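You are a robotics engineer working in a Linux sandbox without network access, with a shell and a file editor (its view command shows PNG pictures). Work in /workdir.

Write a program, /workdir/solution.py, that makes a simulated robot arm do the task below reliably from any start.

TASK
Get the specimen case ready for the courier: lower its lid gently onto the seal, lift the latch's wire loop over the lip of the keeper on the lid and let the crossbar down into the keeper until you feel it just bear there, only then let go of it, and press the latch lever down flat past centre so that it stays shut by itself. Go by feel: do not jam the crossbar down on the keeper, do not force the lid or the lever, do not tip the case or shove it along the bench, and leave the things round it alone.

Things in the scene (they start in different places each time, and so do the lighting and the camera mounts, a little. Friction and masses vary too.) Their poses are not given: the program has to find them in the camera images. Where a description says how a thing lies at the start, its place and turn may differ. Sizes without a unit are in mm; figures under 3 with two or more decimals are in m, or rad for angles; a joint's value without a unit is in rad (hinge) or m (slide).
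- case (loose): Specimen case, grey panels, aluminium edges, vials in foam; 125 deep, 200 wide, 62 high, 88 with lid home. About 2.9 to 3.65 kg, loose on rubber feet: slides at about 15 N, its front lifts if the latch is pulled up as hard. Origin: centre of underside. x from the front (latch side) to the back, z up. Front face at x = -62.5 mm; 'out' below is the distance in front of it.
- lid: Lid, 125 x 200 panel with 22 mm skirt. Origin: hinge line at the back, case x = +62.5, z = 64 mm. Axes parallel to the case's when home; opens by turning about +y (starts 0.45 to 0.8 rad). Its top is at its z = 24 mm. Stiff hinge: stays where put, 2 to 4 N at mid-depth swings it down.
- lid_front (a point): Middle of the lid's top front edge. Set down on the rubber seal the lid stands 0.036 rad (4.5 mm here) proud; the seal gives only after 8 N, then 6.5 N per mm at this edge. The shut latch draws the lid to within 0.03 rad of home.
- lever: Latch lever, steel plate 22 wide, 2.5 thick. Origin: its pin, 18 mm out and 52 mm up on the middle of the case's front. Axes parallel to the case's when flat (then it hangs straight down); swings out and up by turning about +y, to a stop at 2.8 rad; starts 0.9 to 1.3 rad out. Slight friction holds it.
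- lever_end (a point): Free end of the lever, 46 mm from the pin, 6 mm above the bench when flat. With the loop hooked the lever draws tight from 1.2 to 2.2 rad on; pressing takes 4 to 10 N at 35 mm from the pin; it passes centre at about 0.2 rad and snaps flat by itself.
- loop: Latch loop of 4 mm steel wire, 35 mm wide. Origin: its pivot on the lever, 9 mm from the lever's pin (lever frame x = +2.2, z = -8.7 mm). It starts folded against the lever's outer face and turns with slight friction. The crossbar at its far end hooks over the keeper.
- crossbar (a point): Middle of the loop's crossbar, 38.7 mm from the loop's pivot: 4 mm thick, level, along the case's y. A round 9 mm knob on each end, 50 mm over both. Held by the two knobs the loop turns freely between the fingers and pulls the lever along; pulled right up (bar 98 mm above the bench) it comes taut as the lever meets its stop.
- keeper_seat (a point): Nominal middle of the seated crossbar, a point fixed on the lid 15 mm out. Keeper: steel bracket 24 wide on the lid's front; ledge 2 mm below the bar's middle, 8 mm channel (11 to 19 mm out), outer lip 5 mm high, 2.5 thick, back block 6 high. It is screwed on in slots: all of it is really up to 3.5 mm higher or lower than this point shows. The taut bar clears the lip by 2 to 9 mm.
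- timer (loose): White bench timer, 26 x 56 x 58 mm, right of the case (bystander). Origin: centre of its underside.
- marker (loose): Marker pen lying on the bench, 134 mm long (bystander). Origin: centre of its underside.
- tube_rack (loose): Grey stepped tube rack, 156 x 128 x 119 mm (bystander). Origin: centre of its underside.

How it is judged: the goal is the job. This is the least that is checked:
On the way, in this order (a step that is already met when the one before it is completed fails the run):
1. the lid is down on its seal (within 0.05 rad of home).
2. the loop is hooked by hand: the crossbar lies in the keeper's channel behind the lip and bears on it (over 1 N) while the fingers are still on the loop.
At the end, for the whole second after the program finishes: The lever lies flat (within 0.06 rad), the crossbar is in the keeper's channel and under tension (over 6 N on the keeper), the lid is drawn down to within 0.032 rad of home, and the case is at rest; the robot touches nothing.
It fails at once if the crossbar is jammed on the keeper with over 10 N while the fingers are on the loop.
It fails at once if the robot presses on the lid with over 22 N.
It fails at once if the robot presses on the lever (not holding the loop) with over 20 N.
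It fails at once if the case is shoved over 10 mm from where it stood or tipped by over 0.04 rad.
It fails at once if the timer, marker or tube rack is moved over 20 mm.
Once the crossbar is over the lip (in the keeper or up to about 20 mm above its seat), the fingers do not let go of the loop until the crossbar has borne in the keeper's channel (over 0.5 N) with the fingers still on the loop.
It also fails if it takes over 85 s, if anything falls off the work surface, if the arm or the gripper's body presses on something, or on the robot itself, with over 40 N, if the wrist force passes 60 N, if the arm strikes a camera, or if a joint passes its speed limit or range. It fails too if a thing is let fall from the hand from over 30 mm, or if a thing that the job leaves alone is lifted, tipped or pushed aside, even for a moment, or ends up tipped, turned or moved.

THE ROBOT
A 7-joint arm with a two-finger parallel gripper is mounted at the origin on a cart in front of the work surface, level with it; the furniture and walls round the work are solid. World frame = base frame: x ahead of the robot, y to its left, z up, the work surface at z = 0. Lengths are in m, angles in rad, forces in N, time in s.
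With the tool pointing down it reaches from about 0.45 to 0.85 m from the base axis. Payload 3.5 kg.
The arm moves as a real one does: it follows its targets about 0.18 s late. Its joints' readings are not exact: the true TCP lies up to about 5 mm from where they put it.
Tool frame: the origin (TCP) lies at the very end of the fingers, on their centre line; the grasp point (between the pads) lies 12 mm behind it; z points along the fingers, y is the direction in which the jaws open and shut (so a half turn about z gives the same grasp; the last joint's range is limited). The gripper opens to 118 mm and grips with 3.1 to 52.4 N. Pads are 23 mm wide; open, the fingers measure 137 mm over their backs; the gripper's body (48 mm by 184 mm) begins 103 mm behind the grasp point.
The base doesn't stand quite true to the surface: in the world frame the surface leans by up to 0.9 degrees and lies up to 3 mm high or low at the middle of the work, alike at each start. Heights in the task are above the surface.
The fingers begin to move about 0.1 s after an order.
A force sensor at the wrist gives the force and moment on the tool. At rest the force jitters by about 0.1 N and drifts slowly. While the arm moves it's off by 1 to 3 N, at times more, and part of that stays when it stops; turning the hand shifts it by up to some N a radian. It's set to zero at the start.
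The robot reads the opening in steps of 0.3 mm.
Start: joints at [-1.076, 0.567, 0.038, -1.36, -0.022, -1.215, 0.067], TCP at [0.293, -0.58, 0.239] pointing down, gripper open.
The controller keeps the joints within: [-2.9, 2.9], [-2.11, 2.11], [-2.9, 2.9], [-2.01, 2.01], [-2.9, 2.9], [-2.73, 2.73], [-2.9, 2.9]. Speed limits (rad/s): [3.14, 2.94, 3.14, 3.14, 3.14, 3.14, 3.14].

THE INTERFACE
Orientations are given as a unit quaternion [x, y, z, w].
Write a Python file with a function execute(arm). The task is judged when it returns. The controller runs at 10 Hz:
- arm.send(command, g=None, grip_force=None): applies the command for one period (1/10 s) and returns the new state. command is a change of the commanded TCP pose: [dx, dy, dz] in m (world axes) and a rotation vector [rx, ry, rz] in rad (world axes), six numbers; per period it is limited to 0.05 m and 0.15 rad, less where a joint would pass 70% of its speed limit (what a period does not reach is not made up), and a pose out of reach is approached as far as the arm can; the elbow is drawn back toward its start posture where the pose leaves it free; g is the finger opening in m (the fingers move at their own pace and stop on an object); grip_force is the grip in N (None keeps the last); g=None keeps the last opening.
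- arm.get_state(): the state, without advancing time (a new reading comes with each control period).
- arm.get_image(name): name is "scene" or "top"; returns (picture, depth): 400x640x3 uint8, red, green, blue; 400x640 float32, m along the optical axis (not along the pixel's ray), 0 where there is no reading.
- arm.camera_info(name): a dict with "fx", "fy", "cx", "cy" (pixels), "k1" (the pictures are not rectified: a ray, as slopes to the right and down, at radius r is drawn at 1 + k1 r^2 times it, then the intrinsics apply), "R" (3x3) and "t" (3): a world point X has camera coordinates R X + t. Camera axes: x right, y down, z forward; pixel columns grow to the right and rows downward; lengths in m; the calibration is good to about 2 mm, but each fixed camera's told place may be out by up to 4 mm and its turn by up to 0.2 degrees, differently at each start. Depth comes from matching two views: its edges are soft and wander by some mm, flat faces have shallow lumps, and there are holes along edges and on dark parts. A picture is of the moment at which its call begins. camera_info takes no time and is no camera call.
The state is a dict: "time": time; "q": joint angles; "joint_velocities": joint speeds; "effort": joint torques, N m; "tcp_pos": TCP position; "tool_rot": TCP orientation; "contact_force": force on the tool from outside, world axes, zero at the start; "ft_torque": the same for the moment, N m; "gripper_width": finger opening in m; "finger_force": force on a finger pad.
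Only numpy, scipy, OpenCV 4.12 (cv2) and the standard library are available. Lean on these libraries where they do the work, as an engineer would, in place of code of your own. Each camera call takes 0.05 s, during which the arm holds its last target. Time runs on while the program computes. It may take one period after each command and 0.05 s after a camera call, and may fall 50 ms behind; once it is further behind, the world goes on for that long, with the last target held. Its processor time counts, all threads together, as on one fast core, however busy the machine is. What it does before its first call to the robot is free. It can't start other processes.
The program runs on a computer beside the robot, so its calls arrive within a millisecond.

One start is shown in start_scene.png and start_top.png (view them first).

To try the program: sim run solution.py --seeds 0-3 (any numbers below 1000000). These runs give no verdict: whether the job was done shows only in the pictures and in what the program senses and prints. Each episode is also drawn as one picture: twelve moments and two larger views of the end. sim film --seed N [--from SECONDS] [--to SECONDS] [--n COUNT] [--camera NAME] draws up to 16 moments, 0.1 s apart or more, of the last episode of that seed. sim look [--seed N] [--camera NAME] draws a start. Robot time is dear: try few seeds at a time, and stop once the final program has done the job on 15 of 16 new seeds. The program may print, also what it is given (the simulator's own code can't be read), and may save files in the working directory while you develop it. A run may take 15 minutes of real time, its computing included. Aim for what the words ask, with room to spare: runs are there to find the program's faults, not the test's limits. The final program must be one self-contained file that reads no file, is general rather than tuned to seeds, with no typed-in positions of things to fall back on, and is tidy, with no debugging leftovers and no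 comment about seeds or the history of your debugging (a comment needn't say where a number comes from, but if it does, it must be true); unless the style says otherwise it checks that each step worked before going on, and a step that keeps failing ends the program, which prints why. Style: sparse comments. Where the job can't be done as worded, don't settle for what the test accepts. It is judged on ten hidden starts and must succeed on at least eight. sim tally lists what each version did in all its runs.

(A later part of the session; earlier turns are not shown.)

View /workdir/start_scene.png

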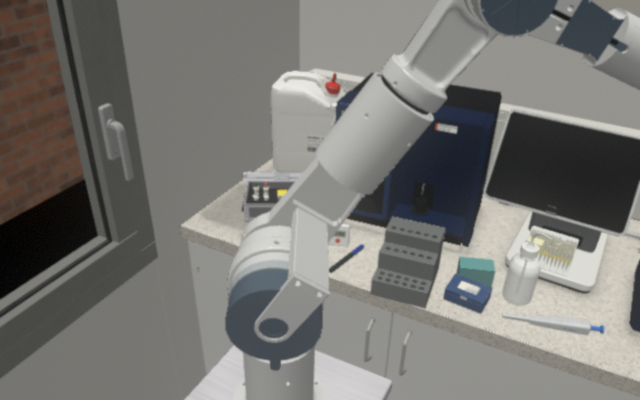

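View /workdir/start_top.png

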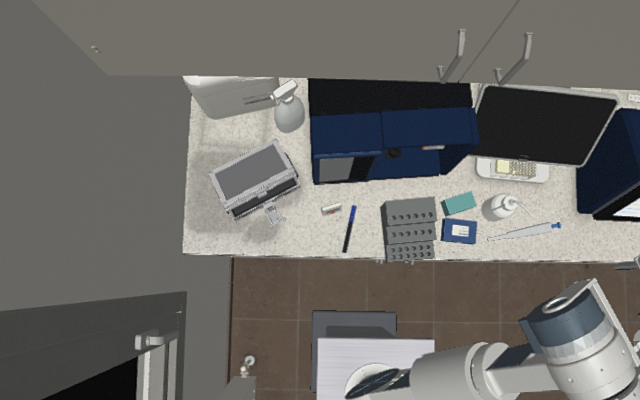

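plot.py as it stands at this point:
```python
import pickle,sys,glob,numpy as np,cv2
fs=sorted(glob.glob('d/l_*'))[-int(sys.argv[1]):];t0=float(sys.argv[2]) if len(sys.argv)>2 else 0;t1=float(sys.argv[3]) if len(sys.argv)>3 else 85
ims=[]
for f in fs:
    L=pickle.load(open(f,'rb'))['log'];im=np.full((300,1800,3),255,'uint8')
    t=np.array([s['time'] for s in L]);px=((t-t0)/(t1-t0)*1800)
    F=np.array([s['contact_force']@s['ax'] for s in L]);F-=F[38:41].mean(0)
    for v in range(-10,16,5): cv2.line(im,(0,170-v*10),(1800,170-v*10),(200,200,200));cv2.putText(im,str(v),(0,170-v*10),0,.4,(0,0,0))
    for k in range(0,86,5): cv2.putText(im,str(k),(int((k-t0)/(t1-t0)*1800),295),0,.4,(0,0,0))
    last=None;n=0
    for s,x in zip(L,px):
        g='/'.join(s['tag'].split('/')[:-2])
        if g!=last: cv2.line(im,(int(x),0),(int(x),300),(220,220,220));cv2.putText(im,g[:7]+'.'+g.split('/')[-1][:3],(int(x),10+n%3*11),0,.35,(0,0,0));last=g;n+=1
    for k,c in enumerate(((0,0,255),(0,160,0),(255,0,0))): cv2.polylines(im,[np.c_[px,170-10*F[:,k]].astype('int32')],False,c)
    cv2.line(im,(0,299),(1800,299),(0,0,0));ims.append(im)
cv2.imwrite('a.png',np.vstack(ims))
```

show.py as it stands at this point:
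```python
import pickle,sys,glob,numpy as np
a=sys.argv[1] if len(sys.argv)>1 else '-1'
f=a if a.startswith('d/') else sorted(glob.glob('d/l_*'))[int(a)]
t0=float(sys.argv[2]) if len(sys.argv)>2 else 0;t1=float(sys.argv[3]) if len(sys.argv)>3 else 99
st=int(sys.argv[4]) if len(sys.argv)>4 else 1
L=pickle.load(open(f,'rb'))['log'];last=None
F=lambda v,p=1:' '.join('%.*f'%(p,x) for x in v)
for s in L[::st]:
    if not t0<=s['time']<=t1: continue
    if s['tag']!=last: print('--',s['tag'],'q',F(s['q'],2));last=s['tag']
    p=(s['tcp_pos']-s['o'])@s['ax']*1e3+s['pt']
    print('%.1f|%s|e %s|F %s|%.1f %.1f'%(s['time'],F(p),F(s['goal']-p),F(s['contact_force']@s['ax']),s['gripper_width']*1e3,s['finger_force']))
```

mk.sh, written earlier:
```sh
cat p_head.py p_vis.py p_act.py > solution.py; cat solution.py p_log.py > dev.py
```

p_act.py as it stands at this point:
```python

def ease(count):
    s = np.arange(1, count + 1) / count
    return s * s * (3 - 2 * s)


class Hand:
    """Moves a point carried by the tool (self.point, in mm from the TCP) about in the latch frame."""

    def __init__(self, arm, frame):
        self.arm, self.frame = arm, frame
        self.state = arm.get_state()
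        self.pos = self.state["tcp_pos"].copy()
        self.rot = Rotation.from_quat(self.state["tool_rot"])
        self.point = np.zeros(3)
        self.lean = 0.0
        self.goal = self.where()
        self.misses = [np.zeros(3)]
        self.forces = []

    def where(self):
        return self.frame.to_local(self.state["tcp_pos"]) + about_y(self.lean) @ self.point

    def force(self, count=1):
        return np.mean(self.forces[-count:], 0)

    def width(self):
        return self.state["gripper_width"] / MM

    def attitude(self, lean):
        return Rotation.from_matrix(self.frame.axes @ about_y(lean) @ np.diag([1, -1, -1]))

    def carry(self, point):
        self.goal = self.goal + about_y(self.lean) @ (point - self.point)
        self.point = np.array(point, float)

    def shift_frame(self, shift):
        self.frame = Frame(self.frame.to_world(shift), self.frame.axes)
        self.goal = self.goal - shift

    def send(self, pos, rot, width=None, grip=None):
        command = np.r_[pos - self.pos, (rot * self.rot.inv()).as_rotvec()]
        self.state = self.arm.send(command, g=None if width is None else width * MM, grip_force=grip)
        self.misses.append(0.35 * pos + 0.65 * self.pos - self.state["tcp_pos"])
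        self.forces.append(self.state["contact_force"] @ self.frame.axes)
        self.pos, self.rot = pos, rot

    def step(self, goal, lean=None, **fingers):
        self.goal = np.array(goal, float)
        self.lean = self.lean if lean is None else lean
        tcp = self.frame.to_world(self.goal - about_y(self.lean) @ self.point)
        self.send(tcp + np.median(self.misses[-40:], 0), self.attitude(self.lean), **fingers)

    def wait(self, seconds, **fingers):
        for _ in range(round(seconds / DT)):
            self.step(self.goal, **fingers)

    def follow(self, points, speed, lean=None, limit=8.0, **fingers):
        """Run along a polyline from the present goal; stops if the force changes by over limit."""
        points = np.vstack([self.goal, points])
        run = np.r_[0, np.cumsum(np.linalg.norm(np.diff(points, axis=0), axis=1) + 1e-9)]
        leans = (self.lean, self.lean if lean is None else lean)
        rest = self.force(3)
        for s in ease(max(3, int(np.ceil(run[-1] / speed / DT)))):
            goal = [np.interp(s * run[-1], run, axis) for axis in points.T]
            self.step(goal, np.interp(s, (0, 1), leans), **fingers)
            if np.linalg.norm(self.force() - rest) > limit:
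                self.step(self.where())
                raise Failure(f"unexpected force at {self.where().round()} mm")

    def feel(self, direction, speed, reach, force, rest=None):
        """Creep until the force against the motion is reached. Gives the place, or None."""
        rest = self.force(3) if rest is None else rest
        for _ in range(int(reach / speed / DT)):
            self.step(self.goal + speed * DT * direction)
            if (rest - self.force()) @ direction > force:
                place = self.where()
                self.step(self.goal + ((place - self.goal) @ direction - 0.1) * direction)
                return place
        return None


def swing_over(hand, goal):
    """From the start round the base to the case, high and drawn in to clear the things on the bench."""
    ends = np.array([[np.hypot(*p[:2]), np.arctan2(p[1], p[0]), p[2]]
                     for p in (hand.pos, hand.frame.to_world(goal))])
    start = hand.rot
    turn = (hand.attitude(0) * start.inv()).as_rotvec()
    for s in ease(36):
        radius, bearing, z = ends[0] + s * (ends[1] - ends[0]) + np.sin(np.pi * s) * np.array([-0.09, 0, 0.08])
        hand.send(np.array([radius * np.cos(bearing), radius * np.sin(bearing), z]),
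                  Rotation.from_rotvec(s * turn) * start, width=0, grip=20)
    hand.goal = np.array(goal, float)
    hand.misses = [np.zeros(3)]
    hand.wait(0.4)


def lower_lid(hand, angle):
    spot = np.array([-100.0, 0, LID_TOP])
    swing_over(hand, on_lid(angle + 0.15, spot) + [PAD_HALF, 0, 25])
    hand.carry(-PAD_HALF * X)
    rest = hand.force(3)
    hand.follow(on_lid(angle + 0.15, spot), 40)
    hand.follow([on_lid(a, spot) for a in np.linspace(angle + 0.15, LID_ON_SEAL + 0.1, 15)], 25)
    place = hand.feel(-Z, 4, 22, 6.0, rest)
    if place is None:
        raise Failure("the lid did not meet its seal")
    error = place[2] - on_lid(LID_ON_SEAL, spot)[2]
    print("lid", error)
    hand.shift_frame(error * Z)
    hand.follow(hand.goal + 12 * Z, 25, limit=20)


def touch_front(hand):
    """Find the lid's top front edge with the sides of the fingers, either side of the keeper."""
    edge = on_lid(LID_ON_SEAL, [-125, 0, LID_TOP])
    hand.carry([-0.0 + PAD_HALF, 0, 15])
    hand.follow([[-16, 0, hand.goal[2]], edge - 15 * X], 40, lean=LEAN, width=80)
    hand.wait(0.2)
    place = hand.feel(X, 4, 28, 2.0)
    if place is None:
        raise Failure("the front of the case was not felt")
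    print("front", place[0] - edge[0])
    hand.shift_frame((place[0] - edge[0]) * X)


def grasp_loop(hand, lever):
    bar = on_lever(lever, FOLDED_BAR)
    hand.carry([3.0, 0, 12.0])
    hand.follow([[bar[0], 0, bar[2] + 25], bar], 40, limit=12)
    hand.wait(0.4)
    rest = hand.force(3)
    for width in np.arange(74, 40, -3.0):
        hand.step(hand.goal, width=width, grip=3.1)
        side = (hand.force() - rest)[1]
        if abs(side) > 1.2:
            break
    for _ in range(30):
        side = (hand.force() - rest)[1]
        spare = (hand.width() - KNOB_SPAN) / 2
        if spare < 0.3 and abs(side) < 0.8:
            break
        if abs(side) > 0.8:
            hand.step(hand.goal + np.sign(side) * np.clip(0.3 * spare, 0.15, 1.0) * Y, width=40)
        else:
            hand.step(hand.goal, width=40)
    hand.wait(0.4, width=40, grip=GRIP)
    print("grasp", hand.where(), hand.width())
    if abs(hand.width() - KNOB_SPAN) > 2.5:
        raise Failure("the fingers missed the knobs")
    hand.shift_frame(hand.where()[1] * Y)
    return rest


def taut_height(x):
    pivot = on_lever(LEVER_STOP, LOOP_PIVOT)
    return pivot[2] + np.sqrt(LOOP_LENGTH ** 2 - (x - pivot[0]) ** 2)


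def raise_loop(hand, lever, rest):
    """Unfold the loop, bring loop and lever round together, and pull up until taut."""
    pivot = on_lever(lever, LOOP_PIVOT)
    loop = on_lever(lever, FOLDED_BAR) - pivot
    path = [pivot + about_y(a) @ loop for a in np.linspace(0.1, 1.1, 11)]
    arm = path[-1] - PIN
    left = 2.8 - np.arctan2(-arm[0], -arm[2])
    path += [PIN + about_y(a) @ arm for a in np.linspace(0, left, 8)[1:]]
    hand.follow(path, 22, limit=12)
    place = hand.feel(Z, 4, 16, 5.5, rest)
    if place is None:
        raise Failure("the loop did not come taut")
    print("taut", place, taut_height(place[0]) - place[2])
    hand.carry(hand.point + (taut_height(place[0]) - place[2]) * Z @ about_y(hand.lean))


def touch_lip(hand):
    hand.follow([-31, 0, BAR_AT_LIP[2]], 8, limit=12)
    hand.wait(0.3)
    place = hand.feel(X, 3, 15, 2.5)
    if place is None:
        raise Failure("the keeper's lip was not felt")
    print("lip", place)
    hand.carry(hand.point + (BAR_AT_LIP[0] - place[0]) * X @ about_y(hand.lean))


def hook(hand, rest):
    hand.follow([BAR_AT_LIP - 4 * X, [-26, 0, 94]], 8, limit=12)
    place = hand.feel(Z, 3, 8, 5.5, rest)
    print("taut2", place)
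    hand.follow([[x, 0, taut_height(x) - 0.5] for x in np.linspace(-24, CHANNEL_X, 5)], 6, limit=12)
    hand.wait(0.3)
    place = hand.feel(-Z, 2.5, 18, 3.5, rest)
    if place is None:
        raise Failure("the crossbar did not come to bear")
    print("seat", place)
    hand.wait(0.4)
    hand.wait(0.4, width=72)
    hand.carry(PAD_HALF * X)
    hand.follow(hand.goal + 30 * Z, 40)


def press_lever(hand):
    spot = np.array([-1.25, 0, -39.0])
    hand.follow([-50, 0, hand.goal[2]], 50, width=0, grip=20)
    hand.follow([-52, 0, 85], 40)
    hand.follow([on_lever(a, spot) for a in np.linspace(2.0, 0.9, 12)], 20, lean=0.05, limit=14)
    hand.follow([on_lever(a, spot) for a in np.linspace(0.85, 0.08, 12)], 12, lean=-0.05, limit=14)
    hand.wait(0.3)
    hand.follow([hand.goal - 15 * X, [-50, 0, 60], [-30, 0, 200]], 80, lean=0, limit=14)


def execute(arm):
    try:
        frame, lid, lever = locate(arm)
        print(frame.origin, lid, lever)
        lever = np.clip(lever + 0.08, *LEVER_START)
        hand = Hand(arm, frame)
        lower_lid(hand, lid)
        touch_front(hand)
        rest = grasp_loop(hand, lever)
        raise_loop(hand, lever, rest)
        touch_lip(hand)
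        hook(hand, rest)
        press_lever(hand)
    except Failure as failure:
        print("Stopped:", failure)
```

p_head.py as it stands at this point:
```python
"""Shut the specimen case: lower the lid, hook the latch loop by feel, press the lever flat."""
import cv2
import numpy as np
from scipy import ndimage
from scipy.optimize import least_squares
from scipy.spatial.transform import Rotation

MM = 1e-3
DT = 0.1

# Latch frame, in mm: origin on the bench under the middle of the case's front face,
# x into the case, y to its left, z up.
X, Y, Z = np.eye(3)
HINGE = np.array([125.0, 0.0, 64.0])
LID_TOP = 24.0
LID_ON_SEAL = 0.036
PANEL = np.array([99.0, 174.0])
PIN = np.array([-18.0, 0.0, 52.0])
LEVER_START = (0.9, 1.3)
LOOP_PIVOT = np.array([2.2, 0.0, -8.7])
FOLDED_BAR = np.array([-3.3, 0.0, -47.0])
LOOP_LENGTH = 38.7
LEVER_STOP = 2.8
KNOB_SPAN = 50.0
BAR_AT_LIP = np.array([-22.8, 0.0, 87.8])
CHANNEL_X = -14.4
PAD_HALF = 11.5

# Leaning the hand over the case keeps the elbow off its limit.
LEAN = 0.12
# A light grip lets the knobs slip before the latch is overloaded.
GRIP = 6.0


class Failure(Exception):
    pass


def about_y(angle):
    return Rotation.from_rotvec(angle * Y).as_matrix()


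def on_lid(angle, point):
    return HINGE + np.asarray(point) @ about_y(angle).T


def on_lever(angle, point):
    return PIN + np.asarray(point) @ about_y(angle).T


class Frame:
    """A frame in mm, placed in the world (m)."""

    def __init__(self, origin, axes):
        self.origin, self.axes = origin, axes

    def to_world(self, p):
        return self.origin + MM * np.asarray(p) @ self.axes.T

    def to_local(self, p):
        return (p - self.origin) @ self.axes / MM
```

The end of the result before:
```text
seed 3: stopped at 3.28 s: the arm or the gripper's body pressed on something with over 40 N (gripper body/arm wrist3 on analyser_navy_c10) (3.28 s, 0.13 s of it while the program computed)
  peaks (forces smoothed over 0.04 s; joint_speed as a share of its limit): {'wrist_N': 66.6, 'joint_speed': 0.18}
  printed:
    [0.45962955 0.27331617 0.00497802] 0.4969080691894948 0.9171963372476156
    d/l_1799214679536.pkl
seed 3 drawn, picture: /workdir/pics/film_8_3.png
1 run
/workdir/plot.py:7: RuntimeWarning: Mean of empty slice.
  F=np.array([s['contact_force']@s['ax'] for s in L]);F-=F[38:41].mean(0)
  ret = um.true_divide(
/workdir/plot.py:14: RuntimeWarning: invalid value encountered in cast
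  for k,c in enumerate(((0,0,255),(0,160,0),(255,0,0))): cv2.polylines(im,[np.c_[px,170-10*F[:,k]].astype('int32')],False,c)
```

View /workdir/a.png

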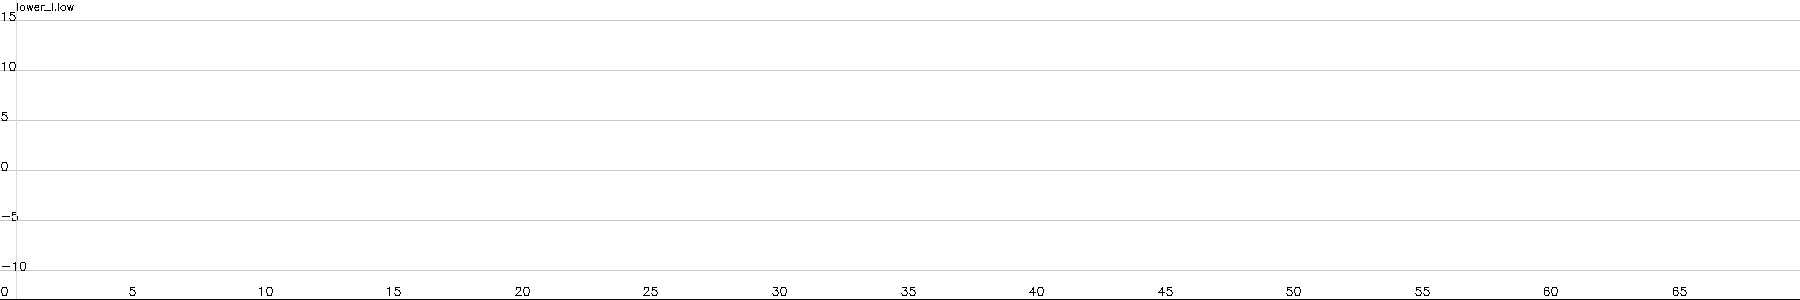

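```bash
cd /workdir; python3 - <<'E'
s=open('p_act.py').read()
a=s.index('def swing_over');b=s.index('def lower_lid')
s=s[:a]+'''def swing_over(hand, goal):
    """Round the base, high and drawn in to clear the bench, and only then out over the case."""
    first, last = ([np.hypot(*p[:2]), np.arctan2(p[1], p[0]), p[2]] for p in (hand.pos, hand.frame.to_world(goal)))
    via = [[TRAVEL_RADIUS, first[1] + share * (last[1] - first[1]), TRAVEL_HEIGHT] for share in (0.3, 0.92)]
    path = PchipInterpolator([0, 0.35, 0.8, 1], [first, *via, last])
    start = hand.rot
    turn = (hand.attitude(0) * start.inv()).as_rotvec()
    for radius, bearing, z in path(ease(40)):
        share = (bearing - first[1]) / (last[1] - first[1])
        hand.send(np.array([radius * np.cos(bearing), radius * np.sin(bearing), z]),
                  Rotation.from_rotvec(share * turn) * start, width=0, grip=20)
    hand.goal = np.array(goal, float)
    hand.misses = [np.zeros(3)]
    hand.wait(0.4)


'''+s[b:]
open('p_act.py','w').write(s)
s=open('p_head.py').read()
s=s.replace("from scipy.optimize","from scipy.interpolate import PchipInterpolator\nfrom scipy.optimize").replace("DT = 0.1\n","DT = 0.1\nTRAVEL_RADIUS = 0.46\nTRAVEL_HEIGHT = 0.29\n")
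open('p_head.py','w').write(s)
E
sed -i 's/38:41/41:44/' plot.py; sh mk.sh; sim run dev.py --seeds 3; python3 plot.py 1 0 70
```

View /workdir/a.png

```text
seed 3: ran (27.43 s, 0.13 s of it while the program computed)
  peaks (forces smoothed over 0.04 s; joint_speed as a share of its limit): {'wrist_N': 12.36, 'joint_speed': 0.23}
  printed:
    [0.45962955 0.27331617 0.00497802] 0.4969080691894948 0.9171963372476156
    lid 1.0936101764215351
    front 2.9691019880263188
    grasp [-59.85478649   4.45408189  29.21212604] 48.222
    Stopped: unexpected force at [-58.   0.  55.] mm
    d/l_1799214726805.pkl
seed 3 drawn, picture: /workdir/pics/film_9_3.png
1 run
```

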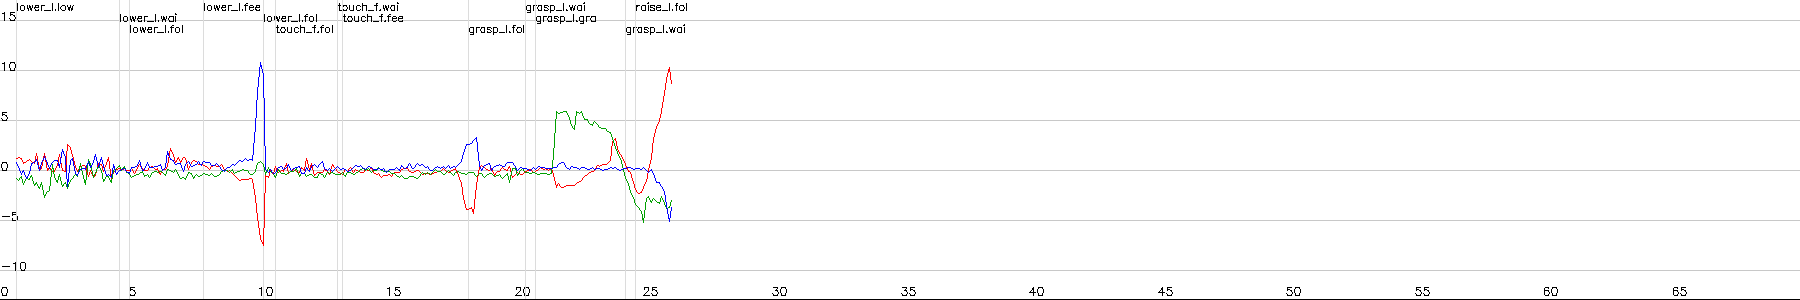

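```bash
cd /workdir; python3 show.py -1 9 11.5; python3 show.py -1 17.5 19;python3 show.py -1 20.5 28; sim film --seed 3 --from 20 --to 27.4 --n 4 --camera top
```

```text
-- lower_lid/feel/step/send q 0.57 0.59 0.04 -1.73 -0.02 -0.83 0.02
9.0|27.5 -0.1 95.3|e 1.7 0.1 1.3|F -1.6 1.0 -0.1|0.3 0.3
9.1|27.6 -0.1 95.0|e 1.5 0.1 1.2|F -1.8 0.6 -0.1|0.3 0.3
9.2|27.9 -0.1 94.6|e 1.3 0.1 1.1|F -2.1 0.7 0.1|0.3 0.3
9.3|27.9 -0.1 94.3|e 1.2 0.1 1.0|F -2.3 0.7 0.3|0.3 0.3
9.4|28.0 -0.1 94.1|e 1.1 0.1 0.9|F -2.2 1.0 0.3|0.3 0.3
9.5|28.1 -0.1 93.8|e 1.0 0.1 0.7|F -2.2 0.9 0.5|0.3 0.3
9.6|28.2 -0.1 93.6|e 1.0 0.1 0.6|F -2.2 0.8 0.4|0.3 0.3
9.7|28.3 -0.1 93.3|e 0.9 0.1 0.4|F -2.1 0.5 0.5|0.3 0.3
9.8|28.5 -0.0 93.0|e 0.6 0.0 0.3|F -2.2 0.5 0.3|0.3 0.3
9.9|28.7 -0.1 92.8|e 0.5 0.1 0.2|F -4.0 0.7 3.7|0.3 1.9
10.0|28.7 -0.1 92.7|e 0.5 0.1 -0.1|F -6.0 1.6 7.2|0.3 3.7
10.1|28.7 -0.1 92.6|e 0.5 0.1 0.1|F -8.1 1.8 10.2|0.3 5.0
-- lower_lid/follow/step/send q 0.58 0.60 0.02 -1.73 -0.00 -0.83 0.00
10.2|28.8 -0.1 91.5|e 0.4 0.1 1.4|F -8.8 1.5 9.0|0.3 4.5
10.3|29.5 -0.1 91.9|e -0.3 0.1 4.0|F -1.8 0.5 -0.5|0.3 0.0
10.4|31.3 0.1 92.9|e -2.1 -0.1 6.6|F -2.0 1.1 -0.8|0.3 0.0
10.5|30.2 0.1 93.8|e -1.0 -0.1 8.6|F -1.4 0.8 -0.6|0.3 0.0
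10.6|29.5 0.0 97.0|e -0.4 -0.0 6.7|F -1.7 0.6 -1.0|0.3 0.0
-- touch_front/follow/step/send q 0.59 0.59 0.01 -1.71 0.00 -0.85 -0.00
10.7|52.7 -0.0 115.6|e -1.0 0.0 3.1|F -0.9 0.2 -0.8|0.3 0.0
10.8|52.5 0.0 117.4|e -2.1 -0.0 1.3|F -1.5 0.9 -0.3|14.7 0.0
10.9|52.0 0.0 118.2|e -3.9 -0.0 0.5|F -1.3 0.5 -0.2|36.9 0.0
11.0|51.6 0.0 119.0|e -6.5 -0.0 -0.3|F -1.4 0.6 -0.6|59.9 0.0
11.1|51.2 0.0 120.1|e -9.6 -0.0 -1.4|F -0.6 0.4 -0.4|77.0 0.0
11.2|47.0 0.0 119.7|e -9.6 -0.0 -1.0|F -1.6 0.7 -0.0|79.7 0.0
11.3|41.9 0.0 119.1|e -9.2 -0.0 -0.4|F -1.3 0.8 -0.6|80.0 0.0
11.4|37.0 0.0 118.8|e -9.3 -0.0 -0.1|F -1.2 0.8 -0.5|80.0 0.0
-- touch_front/feel/step/send q 0.61 0.61 -0.03 -1.75 0.03 -0.90 -0.03
17.5|2.8 0.0 92.5|e 0.3 -0.0 -0.1|F -1.4 0.7 -0.4|80.0 0.0
17.6|3.2 0.1 92.6|e 0.3 -0.1 -0.1|F -1.2 0.4 -0.3|80.0 0.0
17.7|3.6 0.1 92.5|e 0.4 -0.1 -0.1|F -1.1 0.7 -0.3|80.0 0.0
17.8|3.7 0.0 92.5|e 0.6 -0.0 -0.0|F -1.8 0.7 -0.1|80.0 0.3
17.9|3.8 0.1 92.5|e 0.9 -0.1 -0.0|F -2.7 0.6 0.2|80.0 0.8
18.0|3.9 0.1 92.5|e 1.2 -0.1 -0.0|F -4.1 0.6 1.1|80.0 1.5
18.1|4.0 0.0 92.5|e -0.1 -0.0 0.0|F -5.2 0.5 1.9|80.0 2.1
-- grasp_loop/follow/step/send q 0.61 0.62 -0.03 -1.75 0.03 -0.91 -0.03
18.2|-7.8 0.1 90.5|e -0.6 -0.1 -0.3|F -5.2 0.6 1.9|80.0 2.1
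18.3|-7.8 0.1 90.5|e -1.8 -0.1 -1.2|F -5.0 0.7 2.0|80.0 2.1
18.4|-7.8 0.0 90.5|e -3.8 -0.0 -2.6|F -5.6 0.6 2.4|80.0 2.3
18.5|-8.0 -0.0 89.2|e -6.2 0.0 -3.1|F -2.8 0.3 2.7|80.0 1.2
18.6|-9.8 -0.1 86.7|e -7.5 0.1 -2.8|F -0.9 0.5 -0.2|80.0 0.0
18.7|-13.9 -0.2 83.9|e -7.2 0.2 -2.6|F -0.8 0.6 -0.6|80.0 0.0
18.8|-17.7 -0.3 81.4|e -7.4 0.3 -3.0|F -1.0 0.2 -0.1|80.0 0.0
18.9|-21.5 0.1 79.2|e -8.0 -0.1 -3.9|F -1.2 0.4 -0.1|80.0 0.0
-- grasp_loop/wait/step/send q 0.63 0.65 -0.05 -1.92 0.06 -0.70 -0.06
20.5|-59.3 -0.0 29.0|e -0.0 0.0 0.3|F -1.3 0.7 -0.6|80.0 0.0
20.6|-59.3 -0.0 28.7|e 0.1 0.0 0.6|F -1.2 0.6 -0.6|80.0 0.0
20.7|-59.4 0.0 28.5|e 0.1 -0.0 0.8|F -1.5 0.7 -0.4|80.0 0.0
-- grasp_loop/step/send q 0.63 0.65 -0.05 -1.92 0.06 -0.70 -0.06
20.8|-59.4 -0.0 28.4|e 0.1 0.0 0.8|F -1.4 0.6 -0.6|80.0 0.0
20.9|-59.5 -0.0 28.4|e 0.2 0.0 0.9|F -1.2 0.5 -0.3|74.9 0.0
21.0|-59.5 -0.0 28.3|e 0.2 0.0 0.9|F -1.0 0.6 -0.3|71.5 0.0
21.1|-59.6 -0.0 28.3|e 0.3 0.0 0.9|F -1.2 0.6 -0.3|68.4 0.0
21.2|-59.6 -0.0 28.3|e 0.3 0.0 1.0|F -1.1 0.6 -0.5|65.3 0.0
21.3|-59.7 -0.0 28.3|e 0.4 0.0 1.0|F -1.3 0.5 -0.4|62.6 0.0
21.4|-59.7 -0.0 28.3|e 0.4 0.0 1.0|F -1.1 0.6 -0.4|59.5 0.0
21.5|-59.7 0.2 28.2|e 0.5 -0.2 1.0|F -1.7 2.3 -0.3|56.4 0.9
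21.6|-59.8 1.1 28.1|e 0.6 -0.1 1.2|F -3.0 6.8 -0.4|53.7 3.1
21.7|-59.8 1.7 28.1|e 0.5 -0.2 1.2|F -2.6 6.6 -0.0|52.3 3.1
21.8|-59.7 2.4 28.1|e 0.5 -0.5 1.2|F -3.0 6.7 0.1|51.0 3.1
21.9|-59.8 3.1 28.1|e 0.5 -1.1 1.2|F -3.0 6.7 0.2|49.6 3.1
22.0|-59.7 3.4 28.0|e 0.5 -1.3 1.2|F -2.8 6.8 -0.4|48.9 3.1
22.1|-59.7 3.7 28.0|e 0.5 -1.3 1.2|F -2.8 6.2 -0.5|48.6 3.1
22.2|-59.7 3.8 28.0|e 0.5 -1.3 1.2|F -2.8 5.3 -0.3|48.6 3.1
22.3|-59.7 3.8 28.0|e 0.5 -1.2 1.2|F -2.8 4.9 -0.4|48.6 3.1
22.4|-59.8 3.5 28.1|e 0.5 -0.7 1.2|F -2.6 6.8 -0.3|48.9 3.1
22.5|-59.8 3.5 28.1|e 0.5 -0.6 1.1|F -2.4 6.6 -0.6|48.6 3.1
22.6|-59.8 3.5 28.1|e 0.5 -0.5 1.1|F -2.3 6.7 -0.3|48.6 3.1
22.7|-59.8 3.7 28.2|e 0.5 -0.5 1.1|F -1.9 6.0 -0.3|48.6 3.1
22.8|-59.8 3.7 28.2|e 0.6 -0.3 1.1|F -1.7 6.0 -0.5|48.6 3.1
22.9|-59.8 3.7 28.2|e 0.5 -0.2 1.1|F -1.5 5.5 -0.5|48.6 3.1
23.0|-59.8 3.7 28.2|e 0.5 -0.1 1.0|F -1.4 5.4 -0.4|48.6 3.1
23.1|-59.8 3.7 28.2|e 0.6 0.1 1.0|F -1.3 5.8 -0.6|48.6 3.1
23.2|-59.8 3.7 28.3|e 0.6 0.3 1.0|F -0.8 5.5 -0.4|48.6 3.1
23.3|-59.9 3.7 28.3|e 0.6 0.4 1.0|F -0.9 5.2 -0.4|48.6 3.1
23.4|-59.9 3.7 28.3|e 0.6 0.5 1.0|F -0.7 5.1 -0.6|48.6 3.1
23.5|-59.9 3.7 28.3|e 0.6 0.7 0.9|F -0.7 5.1 -0.6|48.6 3.1
23.6|-59.9 3.8 28.4|e 0.6 0.8 0.9|F -0.6 4.8 -0.5|48.6 3.1
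23.7|-59.9 3.8 28.4|e 0.6 0.9 0.9|F -0.3 4.6 -0.4|48.6 3.1
23.8|-60.0 3.9 28.4|e 0.7 1.0 0.9|F 1.6 4.1 -0.5|48.6 3.1
23.9|-60.1 3.9 28.5|e 0.8 1.1 0.8|F 1.9 3.2 -0.3|48.6 3.1
24.0|-60.0 4.0 28.7|e 0.8 1.2 0.5|F 0.9 2.7 -0.5|48.6 3.1
24.1|-60.0 4.1 28.8|e 0.7 1.2 0.4|F 0.3 2.1 -0.6|48.6 3.1
24.2|-60.0 4.2 28.9|e 0.7 1.3 0.3|F -0.2 1.0 -0.5|48.6 3.1
-- grasp_loop/wait/step/send q 0.64 0.65 -0.06 -1.92 0.07 -0.70 -0.05
24.3|-59.9 4.3 29.0|e 0.7 1.2 0.3|F -0.7 0.2 -0.5|48.2 6.0
24.4|-59.9 4.4 29.0|e 0.6 1.1 0.3|F -1.4 -0.6 -0.3|48.2 6.0
24.5|-59.9 4.4 29.0|e 0.6 1.1 0.2|F -1.5 -1.3 -0.3|48.2 6.0
24.6|-59.9 4.5 29.2|e 0.6 1.0 0.1|F -2.5 -1.8 -0.6|48.2 6.0
-- raise_loop/follow/step/send q 0.64 0.65 -0.06 -1.92 0.07 -0.70 -0.05
24.7|-59.8 0.0 29.6|e 0.5 0.9 -0.2|F -3.2 -2.5 -0.4|48.2 6.0
24.8|-59.8 0.1 29.8|e 0.2 0.8 0.1|F -3.6 -2.8 -0.4|48.2 6.0
24.9|-59.7 0.1 30.1|e -0.2 0.5 0.6|F -3.5 -3.2 -0.6|48.2 6.0
25.0|-59.6 0.3 30.7|e -0.7 0.0 1.1|F -3.0 -4.3 -0.4|48.2 6.0
25.1|-59.5 0.1 31.7|e -1.3 -0.1 1.5|F -2.4 -1.9 -0.7|48.2 6.0
25.2|-59.4 0.0 33.0|e -1.9 -0.0 1.9|F -1.3 -1.7 -0.9|48.2 6.0
25.3|-59.2 0.1 34.6|e -2.7 -0.1 2.3|F 0.0 -2.4 -0.5|48.2 6.0
25.4|-59.1 0.0 36.4|e -3.2 -0.0 2.6|F 1.9 -1.9 -1.0|48.2 6.0
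25.5|-59.3 0.0 38.6|e -3.2 -0.0 2.9|F 2.9 -2.3 -1.8|48.2 6.0
25.6|-59.9 0.0 40.9|e -2.9 -0.0 3.3|F 3.7 -2.4 -1.8|48.2 6.0
25.7|-60.2 0.0 43.3|e -2.5 -0.0 3.6|F 4.6 -1.7 -2.2|48.2 6.0
25.8|-60.1 0.3 45.9|e -2.4 -0.3 4.0|F 6.3 -2.4 -2.8|48.2 6.0
25.9|-59.3 0.3 48.8|e -2.8 -0.3 4.1|F 7.8 -2.9 -4.2|48.2 6.0
26.0|-58.2 0.4 51.8|e -3.2 -0.4 4.1|F 9.0 -2.8 -5.7|48.2 6.0
26.1|-58.4 0.4 54.6|e 0.2 -0.1 -2.8|F 7.4 -2.2 -4.3|48.2 6.0
picture: /workdir/pics/part_0_3.png
```

View /workdir/pics/part_0_3.png

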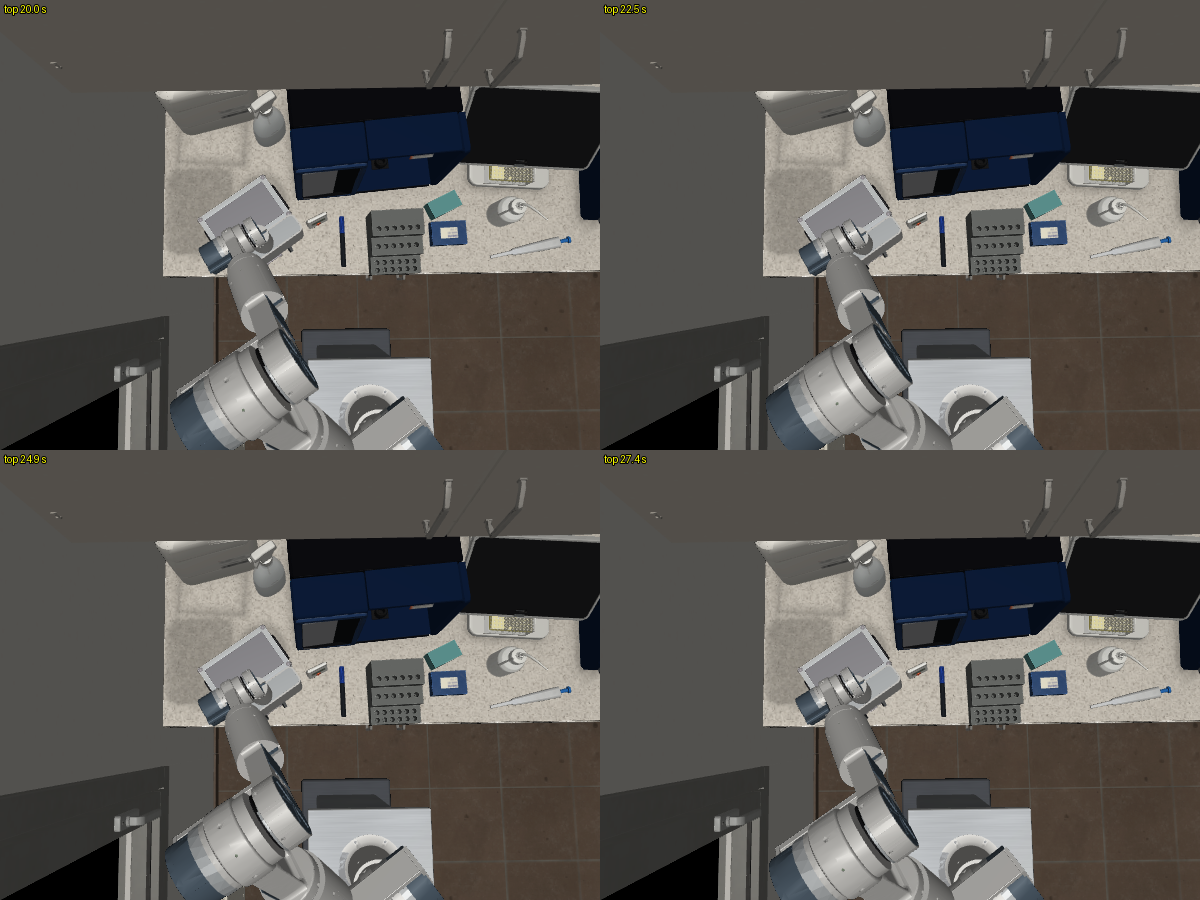

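```bash
cd /workdir; cat > tv2.py <<'E'
exec(open('tv.py').read().split('out=[]')[0])
np.set_printoptions(linewidth=200,suppress=True)
for f in sorted(glob.glob('d/g_*')):
    a=A(pickle.load(open(f,'rb')));fr,al,th=locate(a);v=View(a)
    p=fr.to_local(v.points[v.valid])
    print('th %.2f'%th, 'cam',fr.to_local(-v.cam['R'].T@v.cam['t']).round())
    print(' z(x)',np.round([np.median(p[(abs(p[:,1])<7)&(abs(p[:,0]-x)<2.5),2]) for x in range(10,-85,-5)]))
    print(' z(y)',np.round([np.median(p[(abs(p[:,1]-y)<2.5)&(abs(p[:,0]+48)<7),2]) for y in range(-45,46,5)]))
    xs=np.arange(-45,-75,-1.)
    for ys in ((19.5,21,22.5),(-19.5,-21,-22.5),(-5,0,5)):
        P=np.array([[[x,y,35] for y in ys] for x in xs]);print('  ',v.brightness(fr.to_world(P)).mean(1).round().astype(int))
E
python3 tv2.py
```

```text
th 0.95 cam [-171.  -19. 1444.]
 z(x) [108.  60.  50.  45.  42.  36.  33.  31.  32.  36.  36.  34.  33.  34.  29.  16.   5.   2.   2.]
 z(y) [-2. -0.  1.  5. 12. 21. 28. 32. 34. 33. 32. 25. 16.  9.  5.  3.  4.  3.  3.]
   [219 222 224 226 227 226 225 224 223 222 219 212 200 190 184 184 187 188 188 192 200 211 220 226 229 230 230 231 231 231]
   [225 225 224 223 222 223 224 226 228 232 233 230 220 208 198 190 186 185 187 193 202 214 223 230 234 235 235 235 234 233]
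   [175 175 175 174 174 175 177 179 184 192 199 204 202 198 195 198 201 202 207 216 225 230 232 233 233 232 230 228 228 228]
th 1.09 cam [-156.  -93. 1425.]
 z(x) [  52.   58.   52.   48.   46.   42.   36.   36.   37.   42.   40.   39.   36.   35.   32.   -3. -875. -890. -892.]
 z(y) [ -1.  -2.  -2.  -1.  -1.   3.  16.  28.  35.  38.  39.  36.  30.  23.  13.   4.  -3. -13. -20.]
   [225 225 225 225 225 225 226 226 225 223 218 210 203 197 195 193 190 186 175 156 137 124 119 115 110 103  95  89  87  84]
   [219 221 224 226 228 228 229 230 230 228 222 215 208 203 196 191 188 184 179 177 177 185 200 214 220 222 224 224 223 223]
   [190 190 190 189 189 189 189 190 189 187 184 189 198 205 206 207 205 200 197 201 211 220 223 222 217 211 202 191 180 167]
th 1.03 cam [-171.  -14. 1423.]
 z(x) [56. 58. 53. 46. 43. 38. 34. 32. 32. 36. 38. 37. 36. 34. 31. 23. 10.  4.  2.]
 z(y) [-2. -4. -1.  2. 10. 20. 26. 34. 36. 37. 34. 29. 20. 10.  3. -1. -2. -3. -3.]
   [188 192 198 206 213 217 221 224 223 221 216 205 191 180 172 171 172 172 170 170 174 184 196 208 216 220 222 222 222 221]
   [215 217 217 217 218 221 223 225 224 223 219 211 198 186 180 177 177 177 176 179 187 199 211 217 219 219 219 218 217 216]
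   [172 172 172 172 172 170 168 168 173 180 186 189 188 186 184 184 185 186 187 191 202 212 219 221 222 221 221 220 218 217]
th 1.05 cam [-210. -117. 1447.]
 z(x) [54. 56. 54. 46. 42. 38. 30. 35. 37. 40. 39. 39. 38. 35. 26.  4. -2. -2. -4.]
 z(y) [-2. -4. -4. -3. -1.  5. 21. 30. 37. 38. 34. 30. 23. 17.  8.  3.  2. -0. -1.]
   [208 200 192 187 191 196 199 200 199 196 192 189 189 189 188 183 178 177 185 199 214 223 227 229 228 227 226 226 226 227]
   [190 189 189 190 191 189 185 179 172 165 164 169 174 175 173 171 168 164 162 166 175 182 187 190 192 193 196 199 203 208]
   [200 199 199 199 200 200 199 198 195 191 189 192 197 201 203 198 186 173 168 178 191 203 210 214 215 216 215 216 217 218]
th 0.97 cam [-205.  -25. 1448.]
 z(x) [130.  64.  56.  48.  43.  40.  36.  34.  38.  40.  36.  35.  32.  30.  19.   5.   1.   1.  -0.]
 z(y) [-1.  0.  2.  3.  8. 16. 24. 29. 31. 34. 34. 31. 29. 25. 17. 14.  5.  2.  2.]
   [168 167 167 168 170 171 171 173 176 178 179 181 183 183 181 179 177 178 180 185 193 199 202 203 205 208 210 212 214 215]
   [215 215 212 211 214 218 222 222 215 201 188 182 179 177 176 177 177 177 175 174 179 187 197 203 206 207 206 206 208 209]
   [183 183 183 183 182 180 173 167 163 165 169 172 174 178 182 184 183 182 183 191 201 209 213 215 214 213 211 210 209 207]
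th 1.00 cam [-181.  -85. 1422.]
 z(x) [58. 59. 49. 43. 37. 32. 29. 32. 35. 39. 37. 35. 34. 28. 19.  6.  1. -0. -0.]
 z(y) [-1.  0.  1.  3.  9. 19. 27. 30. 34. 35. 33. 29. 22. 18.  9.  1. -3. -4. -4.]
   [171 172 173 174 175 176 176 176 176 174 171 168 167 170 174 177 179 179 177 176 180 188 196 200 201 202 202 203 205 206]
   [168 166 163 162 162 162 165 169 171 169 166 164 168 172 176 178 178 177 174 171 171 174 180 186 193 199 201 202 204 207]
   [177 177 178 178 180 183 186 186 185 182 178 175 174 177 183 189 183 174 164 166 174 184 192 197 201 201 200 200 201 201]
```

```bash
cd /workdir; cat > p_exp.py <<'E'

def execute(arm):
    frame, lid, lever = locate(arm)
    hand = Hand(arm, frame)
    lower_lid(hand, lid)
    touch_front(hand)
    hand.carry(PAD_HALF*X)
    hand.follow([-40,0,75],30,limit=12)
    hand.follow([-52,0,60],30,width=0,grip=20)
    hand.wait(.5)
    arm.tag=':lever'
    hand.feel(-Z,5,32,6)
    hand.wait(.3);arm.tag=''
    hand.follow([-52,0,60],30,limit=12)
    hand.wait(.5,width=80)
    hand.carry([3.0, 0, 12.0])
    hand.follow([-60,4,33],30)
    hand.wait(.5);rest=hand.force(3)
    for w in np.arange(62,40,-2.): hand.step(hand.goal,width=w,grip=3.1)
    hand.wait(.4,grip=GRIP)
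    arm.tag=':arc'
    for k in range(75):
        a=1.3+k*.5/38.7
        t=np.array([-np.cos(a),0,np.sin(a)]);f=hand.force()-rest
        hand.step(hand.goal+.5*t+.1*(f-(f@t)*t))
    arm.tag=':pull'
    for k in range(40):
        f=hand.force()-rest
        if np.linalg.norm(f)>9:break
        hand.step(hand.goal+.15*np.array([-np.sin(a),0,-np.cos(a)]))
    arm.tag=':push'
    for k in range(60):
        f=hand.force()-rest
        if k>10 and np.linalg.norm(f)>9:break
        hand.step(hand.goal-.15*np.array([-np.sin(a),0,-np.cos(a)]))
E
cat p_head.py p_vis.py p_act.py p_exp.py p_log.py > exp.py; sim run exp.py --seeds 3; python3 show.py -1 21 60 2
```

```text
seed 3: ran (42.43 s, 0.13 s of it while the program computed)
  peaks (forces smoothed over 0.04 s; joint_speed as a share of its limit): {'wrist_N': 12.36, 'joint_speed': 0.23}
  printed:
    lid 1.0936101764215351
    front 2.9691019880263188
    d/l_1799214872865.pkl
seed 3 drawn, picture: /workdir/pics/film_10_3.png
1 run
-- feel/step/send:lever q 0.63 0.58 -0.06 -1.90 0.05 -0.79 -0.05
21.0|-52.8 -0.1 59.4|e 0.8 0.1 -0.9|F -0.9 0.6 -0.3|0.3 0.0
21.2|-52.9 -0.1 58.2|e 0.9 0.1 -0.7|F -1.1 0.6 -0.3|0.3 0.0
21.4|-52.9 -0.1 57.2|e 0.9 0.1 -0.7|F -1.1 0.5 -0.2|0.3 0.0
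21.6|-52.9 -0.1 56.2|e 0.9 0.1 -0.7|F -1.4 0.5 -0.2|0.3 0.0
21.8|-52.9 -0.1 55.1|e 0.9 0.1 -0.6|F -1.3 0.4 0.3|0.3 0.0
22.0|-52.9 -0.1 54.1|e 0.9 0.1 -0.6|F -1.1 0.6 -0.3|0.3 0.0
22.2|-52.9 -0.1 53.0|e 0.9 0.1 -0.5|F -1.3 0.4 -0.0|0.3 0.0
22.4|-52.9 -0.1 51.8|e 0.9 0.1 -0.3|F -1.3 0.7 0.1|0.3 0.0
22.6|-52.8 -0.0 50.8|e 0.8 0.0 -0.3|F -1.2 0.5 0.1|0.3 0.0
22.8|-52.8 0.0 49.7|e 0.8 -0.0 -0.2|F -1.1 0.6 -0.3|0.3 0.0
23.0|-52.5 0.1 48.7|e 0.5 -0.1 -0.2|F -1.0 0.3 -0.1|0.3 0.0
23.2|-52.2 0.2 47.7|e 0.2 -0.2 -0.2|F -0.6 0.7 -0.2|0.3 0.0
23.4|-51.9 0.1 46.8|e -0.1 -0.1 -0.3|F -0.8 0.2 -0.5|0.3 0.0
23.6|-51.6 -0.3 46.0|e -0.4 0.3 -0.5|F -1.0 0.4 -0.2|0.3 0.0
23.8|-51.3 -0.2 45.1|e -0.7 0.2 -0.6|F -0.4 0.9 0.1|0.3 0.0
24.0|-52.1 -0.1 43.8|e 0.1 0.1 -0.3|F -1.0 0.7 -0.1|0.3 0.0
24.2|-52.0 -0.0 42.8|e 0.0 0.0 -0.3|F -1.2 0.9 -0.1|0.3 0.0
24.4|-52.0 0.0 41.8|e -0.0 -0.0 -0.3|F -1.5 0.9 0.0|0.3 0.0
24.6|-52.0 0.1 40.8|e -0.0 -0.1 -0.3|F -1.2 0.6 -0.3|0.3 0.0
24.8|-52.0 0.1 39.8|e -0.0 -0.1 -0.3|F -1.2 0.7 -0.3|0.3 0.0
25.0|-51.9 0.2 38.8|e -0.1 -0.2 -0.3|F -0.7 0.8 -0.1|0.3 0.1
25.2|-51.9 0.2 37.8|e -0.1 -0.2 -0.3|F -0.6 1.0 -0.2|0.3 0.1
25.4|-51.9 -0.1 36.9|e -0.1 0.1 -0.4|F -0.6 1.6 0.3|0.3 0.4
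25.6|-51.8 -0.1 35.9|e -0.2 0.1 -0.4|F -0.3 1.3 0.1|0.3 0.5
25.8|-51.8 -0.2 34.9|e -0.2 0.2 -0.4|F -0.0 1.7 0.6|0.3 0.6
26.0|-52.1 -0.0 33.8|e 0.1 0.0 -0.3|F -0.4 1.2 0.1|0.3 0.4
26.2|-52.0 -0.1 32.8|e -0.0 0.1 -0.3|F 0.0 1.8 0.2|0.3 0.5
26.4|-51.9 -0.2 31.9|e -0.1 0.2 -0.4|F 0.1 1.6 0.5|0.3 0.6
26.6|-51.9 -0.0 30.8|e -0.1 0.0 -0.3|F 0.4 1.3 0.4|0.3 0.6
26.8|-51.9 -0.1 29.9|e -0.1 0.1 -0.4|F 0.3 1.4 0.5|0.3 0.7
27.0|-51.9 -0.1 28.9|e -0.1 0.1 -0.4|F 0.5 0.6 0.6|0.3 0.7
-- wait/step/send:lever q 0.64 0.63 -0.06 -1.92 0.06 -0.72 -0.06
27.2|-51.9 -0.1 27.9|e -0.1 0.1 0.1|F 0.4 0.7 0.8|0.3 0.7
27.4|-52.3 -0.1 27.5|e 0.3 0.1 0.5|F -0.2 0.6 0.3|0.3 0.6
-- follow/step/send q 0.64 0.63 -0.06 -1.92 0.06 -0.72 -0.06
27.6|-52.3 -0.1 27.5|e 0.3 0.1 3.3|F -0.2 0.4 0.4|0.3 0.6
27.8|-53.2 0.5 28.2|e 1.2 -0.5 9.5|F -1.4 0.2 -0.8|0.3 0.0
28.0|-56.0 0.3 36.3|e 4.0 -0.3 9.9|F -1.6 0.9 -1.1|0.3 0.0
28.2|-53.3 0.6 46.4|e 1.3 -0.6 7.8|F -1.4 -0.1 -1.2|0.3 0.0
28.4|-52.4 0.8 54.2|e 0.4 -0.8 5.0|F -0.8 0.6 -0.4|0.3 0.0
-- wait/step/send q 0.64 0.58 -0.07 -1.90 0.06 -0.79 -0.06
28.6|-52.1 0.3 58.6|e 0.1 -0.3 1.4|F -1.2 0.5 -0.8|0.3 0.0
28.8|-52.1 0.1 59.3|e 0.1 -0.1 0.7|F -1.0 0.7 -0.6|36.9 0.0
29.0|-52.1 0.0 59.3|e 0.1 -0.0 0.7|F -1.1 0.4 -0.4|77.0 0.0
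-- follow/step/send q 0.64 0.58 -0.07 -1.90 0.06 -0.80 -0.06
29.2|-59.1 0.0 72.3|e 0.0 0.2 -1.6|F -1.0 0.7 -0.5|80.0 0.0
29.4|-58.6 -0.0 72.2|e -0.6 0.8 -7.2|F -0.7 0.6 0.2|80.0 0.0
29.6|-55.4 0.2 66.1|e -3.9 1.4 -8.9|F -0.5 0.6 -0.5|80.0 0.0
29.8|-58.3 0.1 56.2|e -1.3 2.3 -7.5|F -1.2 0.5 -0.5|80.0 0.0
30.0|-59.4 1.0 47.4|e -0.4 2.2 -6.5|F -0.7 0.7 0.5|80.0 0.0
30.2|-59.9 1.6 39.8|e -0.0 2.2 -4.6|F -1.4 0.6 -0.0|80.0 0.0
30.4|-60.0 3.2 34.6|e 0.0 0.8 -1.6|F -1.0 -0.3 -0.7|80.0 0.0
-- wait/step/send q 0.65 0.65 -0.06 -1.92 0.07 -0.71 -0.06
30.6|-60.0 3.8 32.8|e -0.0 0.2 0.2|F -1.3 0.5 -0.4|80.0 0.0
30.8|-59.9 4.0 32.7|e -0.1 -0.0 0.3|F -1.4 0.7 -0.1|80.0 0.0
-- step/send q 0.65 0.65 -0.06 -1.92 0.07 -0.70 -0.06
31.0|-59.9 4.1 32.7|e -0.1 -0.1 0.3|F -1.3 0.8 -0.1|80.0 0.0
31.2|-59.9 4.1 32.7|e -0.1 -0.1 0.3|F -1.3 0.6 -0.2|60.9 0.0
31.4|-59.9 4.1 32.7|e -0.1 -0.1 0.3|F -1.2 0.6 -0.3|56.4 0.0
31.6|-59.9 4.1 32.7|e -0.1 -0.1 0.3|F -1.1 0.7 -0.3|52.3 0.0
31.8|-59.9 4.2 32.7|e -0.1 -0.2 0.3|F -1.4 1.7 -0.4|49.2 3.1
32.0|-59.9 4.2 32.7|e -0.1 -0.2 0.3|F -1.6 1.6 -0.0|49.2 3.1
-- wait/step/send q 0.65 0.65 -0.06 -1.92 0.07 -0.71 -0.06
32.2|-59.9 4.2 32.7|e -0.1 -0.2 0.3|F -1.4 1.8 -0.4|48.9 6.0
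32.4|-59.9 4.2 32.7|e -0.1 -0.2 0.3|F -1.5 1.9 -0.5|48.9 6.0
-- step/send:arc q 0.65 0.65 -0.06 -1.92 0.07 -0.70 -0.06
32.6|-59.9 4.2 32.7|e -0.4 0.1 1.3|F -1.5 1.8 -0.2|48.9 6.0
32.8|-60.3 4.4 33.6|e -0.1 0.1 1.4|F -1.6 -0.9 -0.5|48.9 6.0
33.0|-60.9 4.5 34.9|e 0.1 -0.5 0.9|F -2.4 -2.5 -1.1|48.9 6.0
33.2|-61.4 4.6 36.1|e 0.1 -1.2 0.8|F -3.4 -3.4 -1.5|48.9 6.0
33.4|-61.6 4.6 37.0|e -0.3 -2.1 0.7|F -3.1 -4.1 -1.5|48.9 6.0
33.6|-62.0 4.7 38.0|e -0.6 -3.1 0.6|F -3.0 -4.3 -1.6|48.9 6.0
33.8|-62.3 4.7 39.0|e -0.7 -4.1 0.6|F -2.7 -5.1 -1.2|48.9 6.0
34.0|-62.6 4.5 40.0|e -0.8 -5.1 0.6|F -2.6 -3.5 -1.1|48.9 6.0
34.2|-62.9 3.6 41.0|e -0.8 -4.7 0.6|F -1.8 6.8 -0.8|48.9 6.0
34.4|-63.1 3.5 41.9|e -0.6 -3.2 0.6|F -2.0 8.3 -0.7|48.9 6.0
34.6|-63.4 3.6 43.0|e -0.5 -1.7 0.6|F -1.7 7.6 -1.0|48.9 6.0
34.8|-63.6 3.6 44.1|e -0.3 -0.5 0.5|F -1.5 7.4 -0.8|48.9 6.0
35.0|-63.7 3.9 45.1|e -0.1 0.6 0.5|F -1.4 4.9 -1.1|48.9 6.0
35.2|-63.9 4.1 46.2|e 0.2 1.2 0.4|F 0.1 2.7 -0.6|48.9 6.0
35.4|-64.3 4.5 47.2|e 1.0 1.1 0.4|F 2.0 -0.8 0.0|48.9 6.0
35.6|-65.3 4.6 47.8|e 2.8 0.5 0.6|F 2.1 -3.3 -0.0|48.9 6.0
35.8|-65.2 4.6 48.9|e 3.4 -0.3 0.5|F -2.2 -3.2 -0.3|48.9 6.0
36.0|-63.6 4.5 49.9|e 1.6 -0.9 0.4|F -3.7 -1.8 -0.7|48.9 6.0
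36.2|-62.0 4.4 51.3|e -0.2 -1.2 0.1|F -3.4 -1.4 -0.5|48.9 6.0
36.4|-61.8 3.9 52.4|e -0.6 -1.0 0.1|F -3.2 4.9 -0.4|48.9 6.0
36.6|-61.7 3.7 53.5|e -0.6 0.4 0.0|F -2.4 7.4 -0.2|48.9 6.0
36.8|-61.6 3.7 54.6|e -0.7 1.6 -0.0|F -2.2 7.0 -0.4|48.9 6.0
37.0|-61.5 3.8 55.6|e -0.6 2.8 -0.1|F -1.5 6.3 -0.4|48.9 6.0
37.2|-61.3 3.8 56.6|e -0.5 3.9 -0.1|F -1.4 6.4 -0.6|48.9 6.0
37.4|-61.1 4.0 57.6|e -0.3 4.8 -0.1|F -1.6 3.6 -0.1|48.9 6.0
37.6|-61.0 4.9 58.5|e -0.2 3.9 -0.1|F -1.8 -6.9 -0.5|48.9 6.0
37.8|-60.8 5.0 59.4|e -0.1 2.2 -0.0|F -2.4 -8.3 -0.5|48.9 6.0
38.0|-60.5 5.0 60.3|e -0.0 0.5 0.0|F -2.8 -7.8 -0.3|48.9 6.0
38.2|-60.2 4.9 61.2|e -0.1 -1.2 0.1|F -2.9 -8.1 -0.2|48.9 6.0
38.4|-60.0 4.9 62.1|e -0.1 -2.8 0.3|F -2.9 -7.3 -0.3|48.9 6.0
38.6|-59.7 4.2 63.0|e -0.2 -3.4 0.4|F -2.6 0.5 0.1|48.9 6.0
38.8|-59.4 3.5 64.0|e -0.1 -2.1 0.3|F -2.3 9.0 -0.2|48.9 6.0
39.0|-58.9 3.6 64.9|e -0.2 -0.5 0.3|F -2.0 8.6 0.0|48.9 6.0
39.2|-58.5 3.6 65.9|e -0.1 1.0 0.2|F -2.1 8.3 -0.0|48.9 6.0
39.4|-58.1 3.7 66.8|e -0.1 2.4 0.2|F -2.0 7.7 0.1|48.9 6.0
39.6|-57.6 4.1 67.8|e -0.2 3.3 0.2|F -1.7 3.0 0.3|48.9 6.0
39.8|-57.2 5.1 68.6|e -0.1 2.2 0.2|F -2.0 -8.3 -0.2|48.9 6.0
-- step/send:push q 0.65 0.59 -0.07 -1.89 0.06 -0.79 -0.05
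40.0|-56.8 5.1 69.4|e -0.1 1.3 -0.3|F -2.0 -8.4 0.2|48.9 6.0
40.2|-56.6 5.0 69.7|e -0.0 1.5 -0.7|F -1.9 -6.9 -0.3|48.9 6.0
40.4|-56.5 5.0 69.7|e 0.1 1.4 -1.0|F -2.2 -7.0 -0.2|48.9 6.0
40.6|-56.5 5.0 69.8|e 0.3 1.4 -1.2|F -2.9 -7.1 0.4|48.9 6.0
40.8|-56.4 5.0 69.9|e 0.5 1.4 -1.5|F -3.2 -6.9 0.7|48.9 6.0
41.0|-56.1 5.1 69.9|e 0.4 1.4 -1.8|F -3.3 -7.5 0.7|48.9 6.0
```

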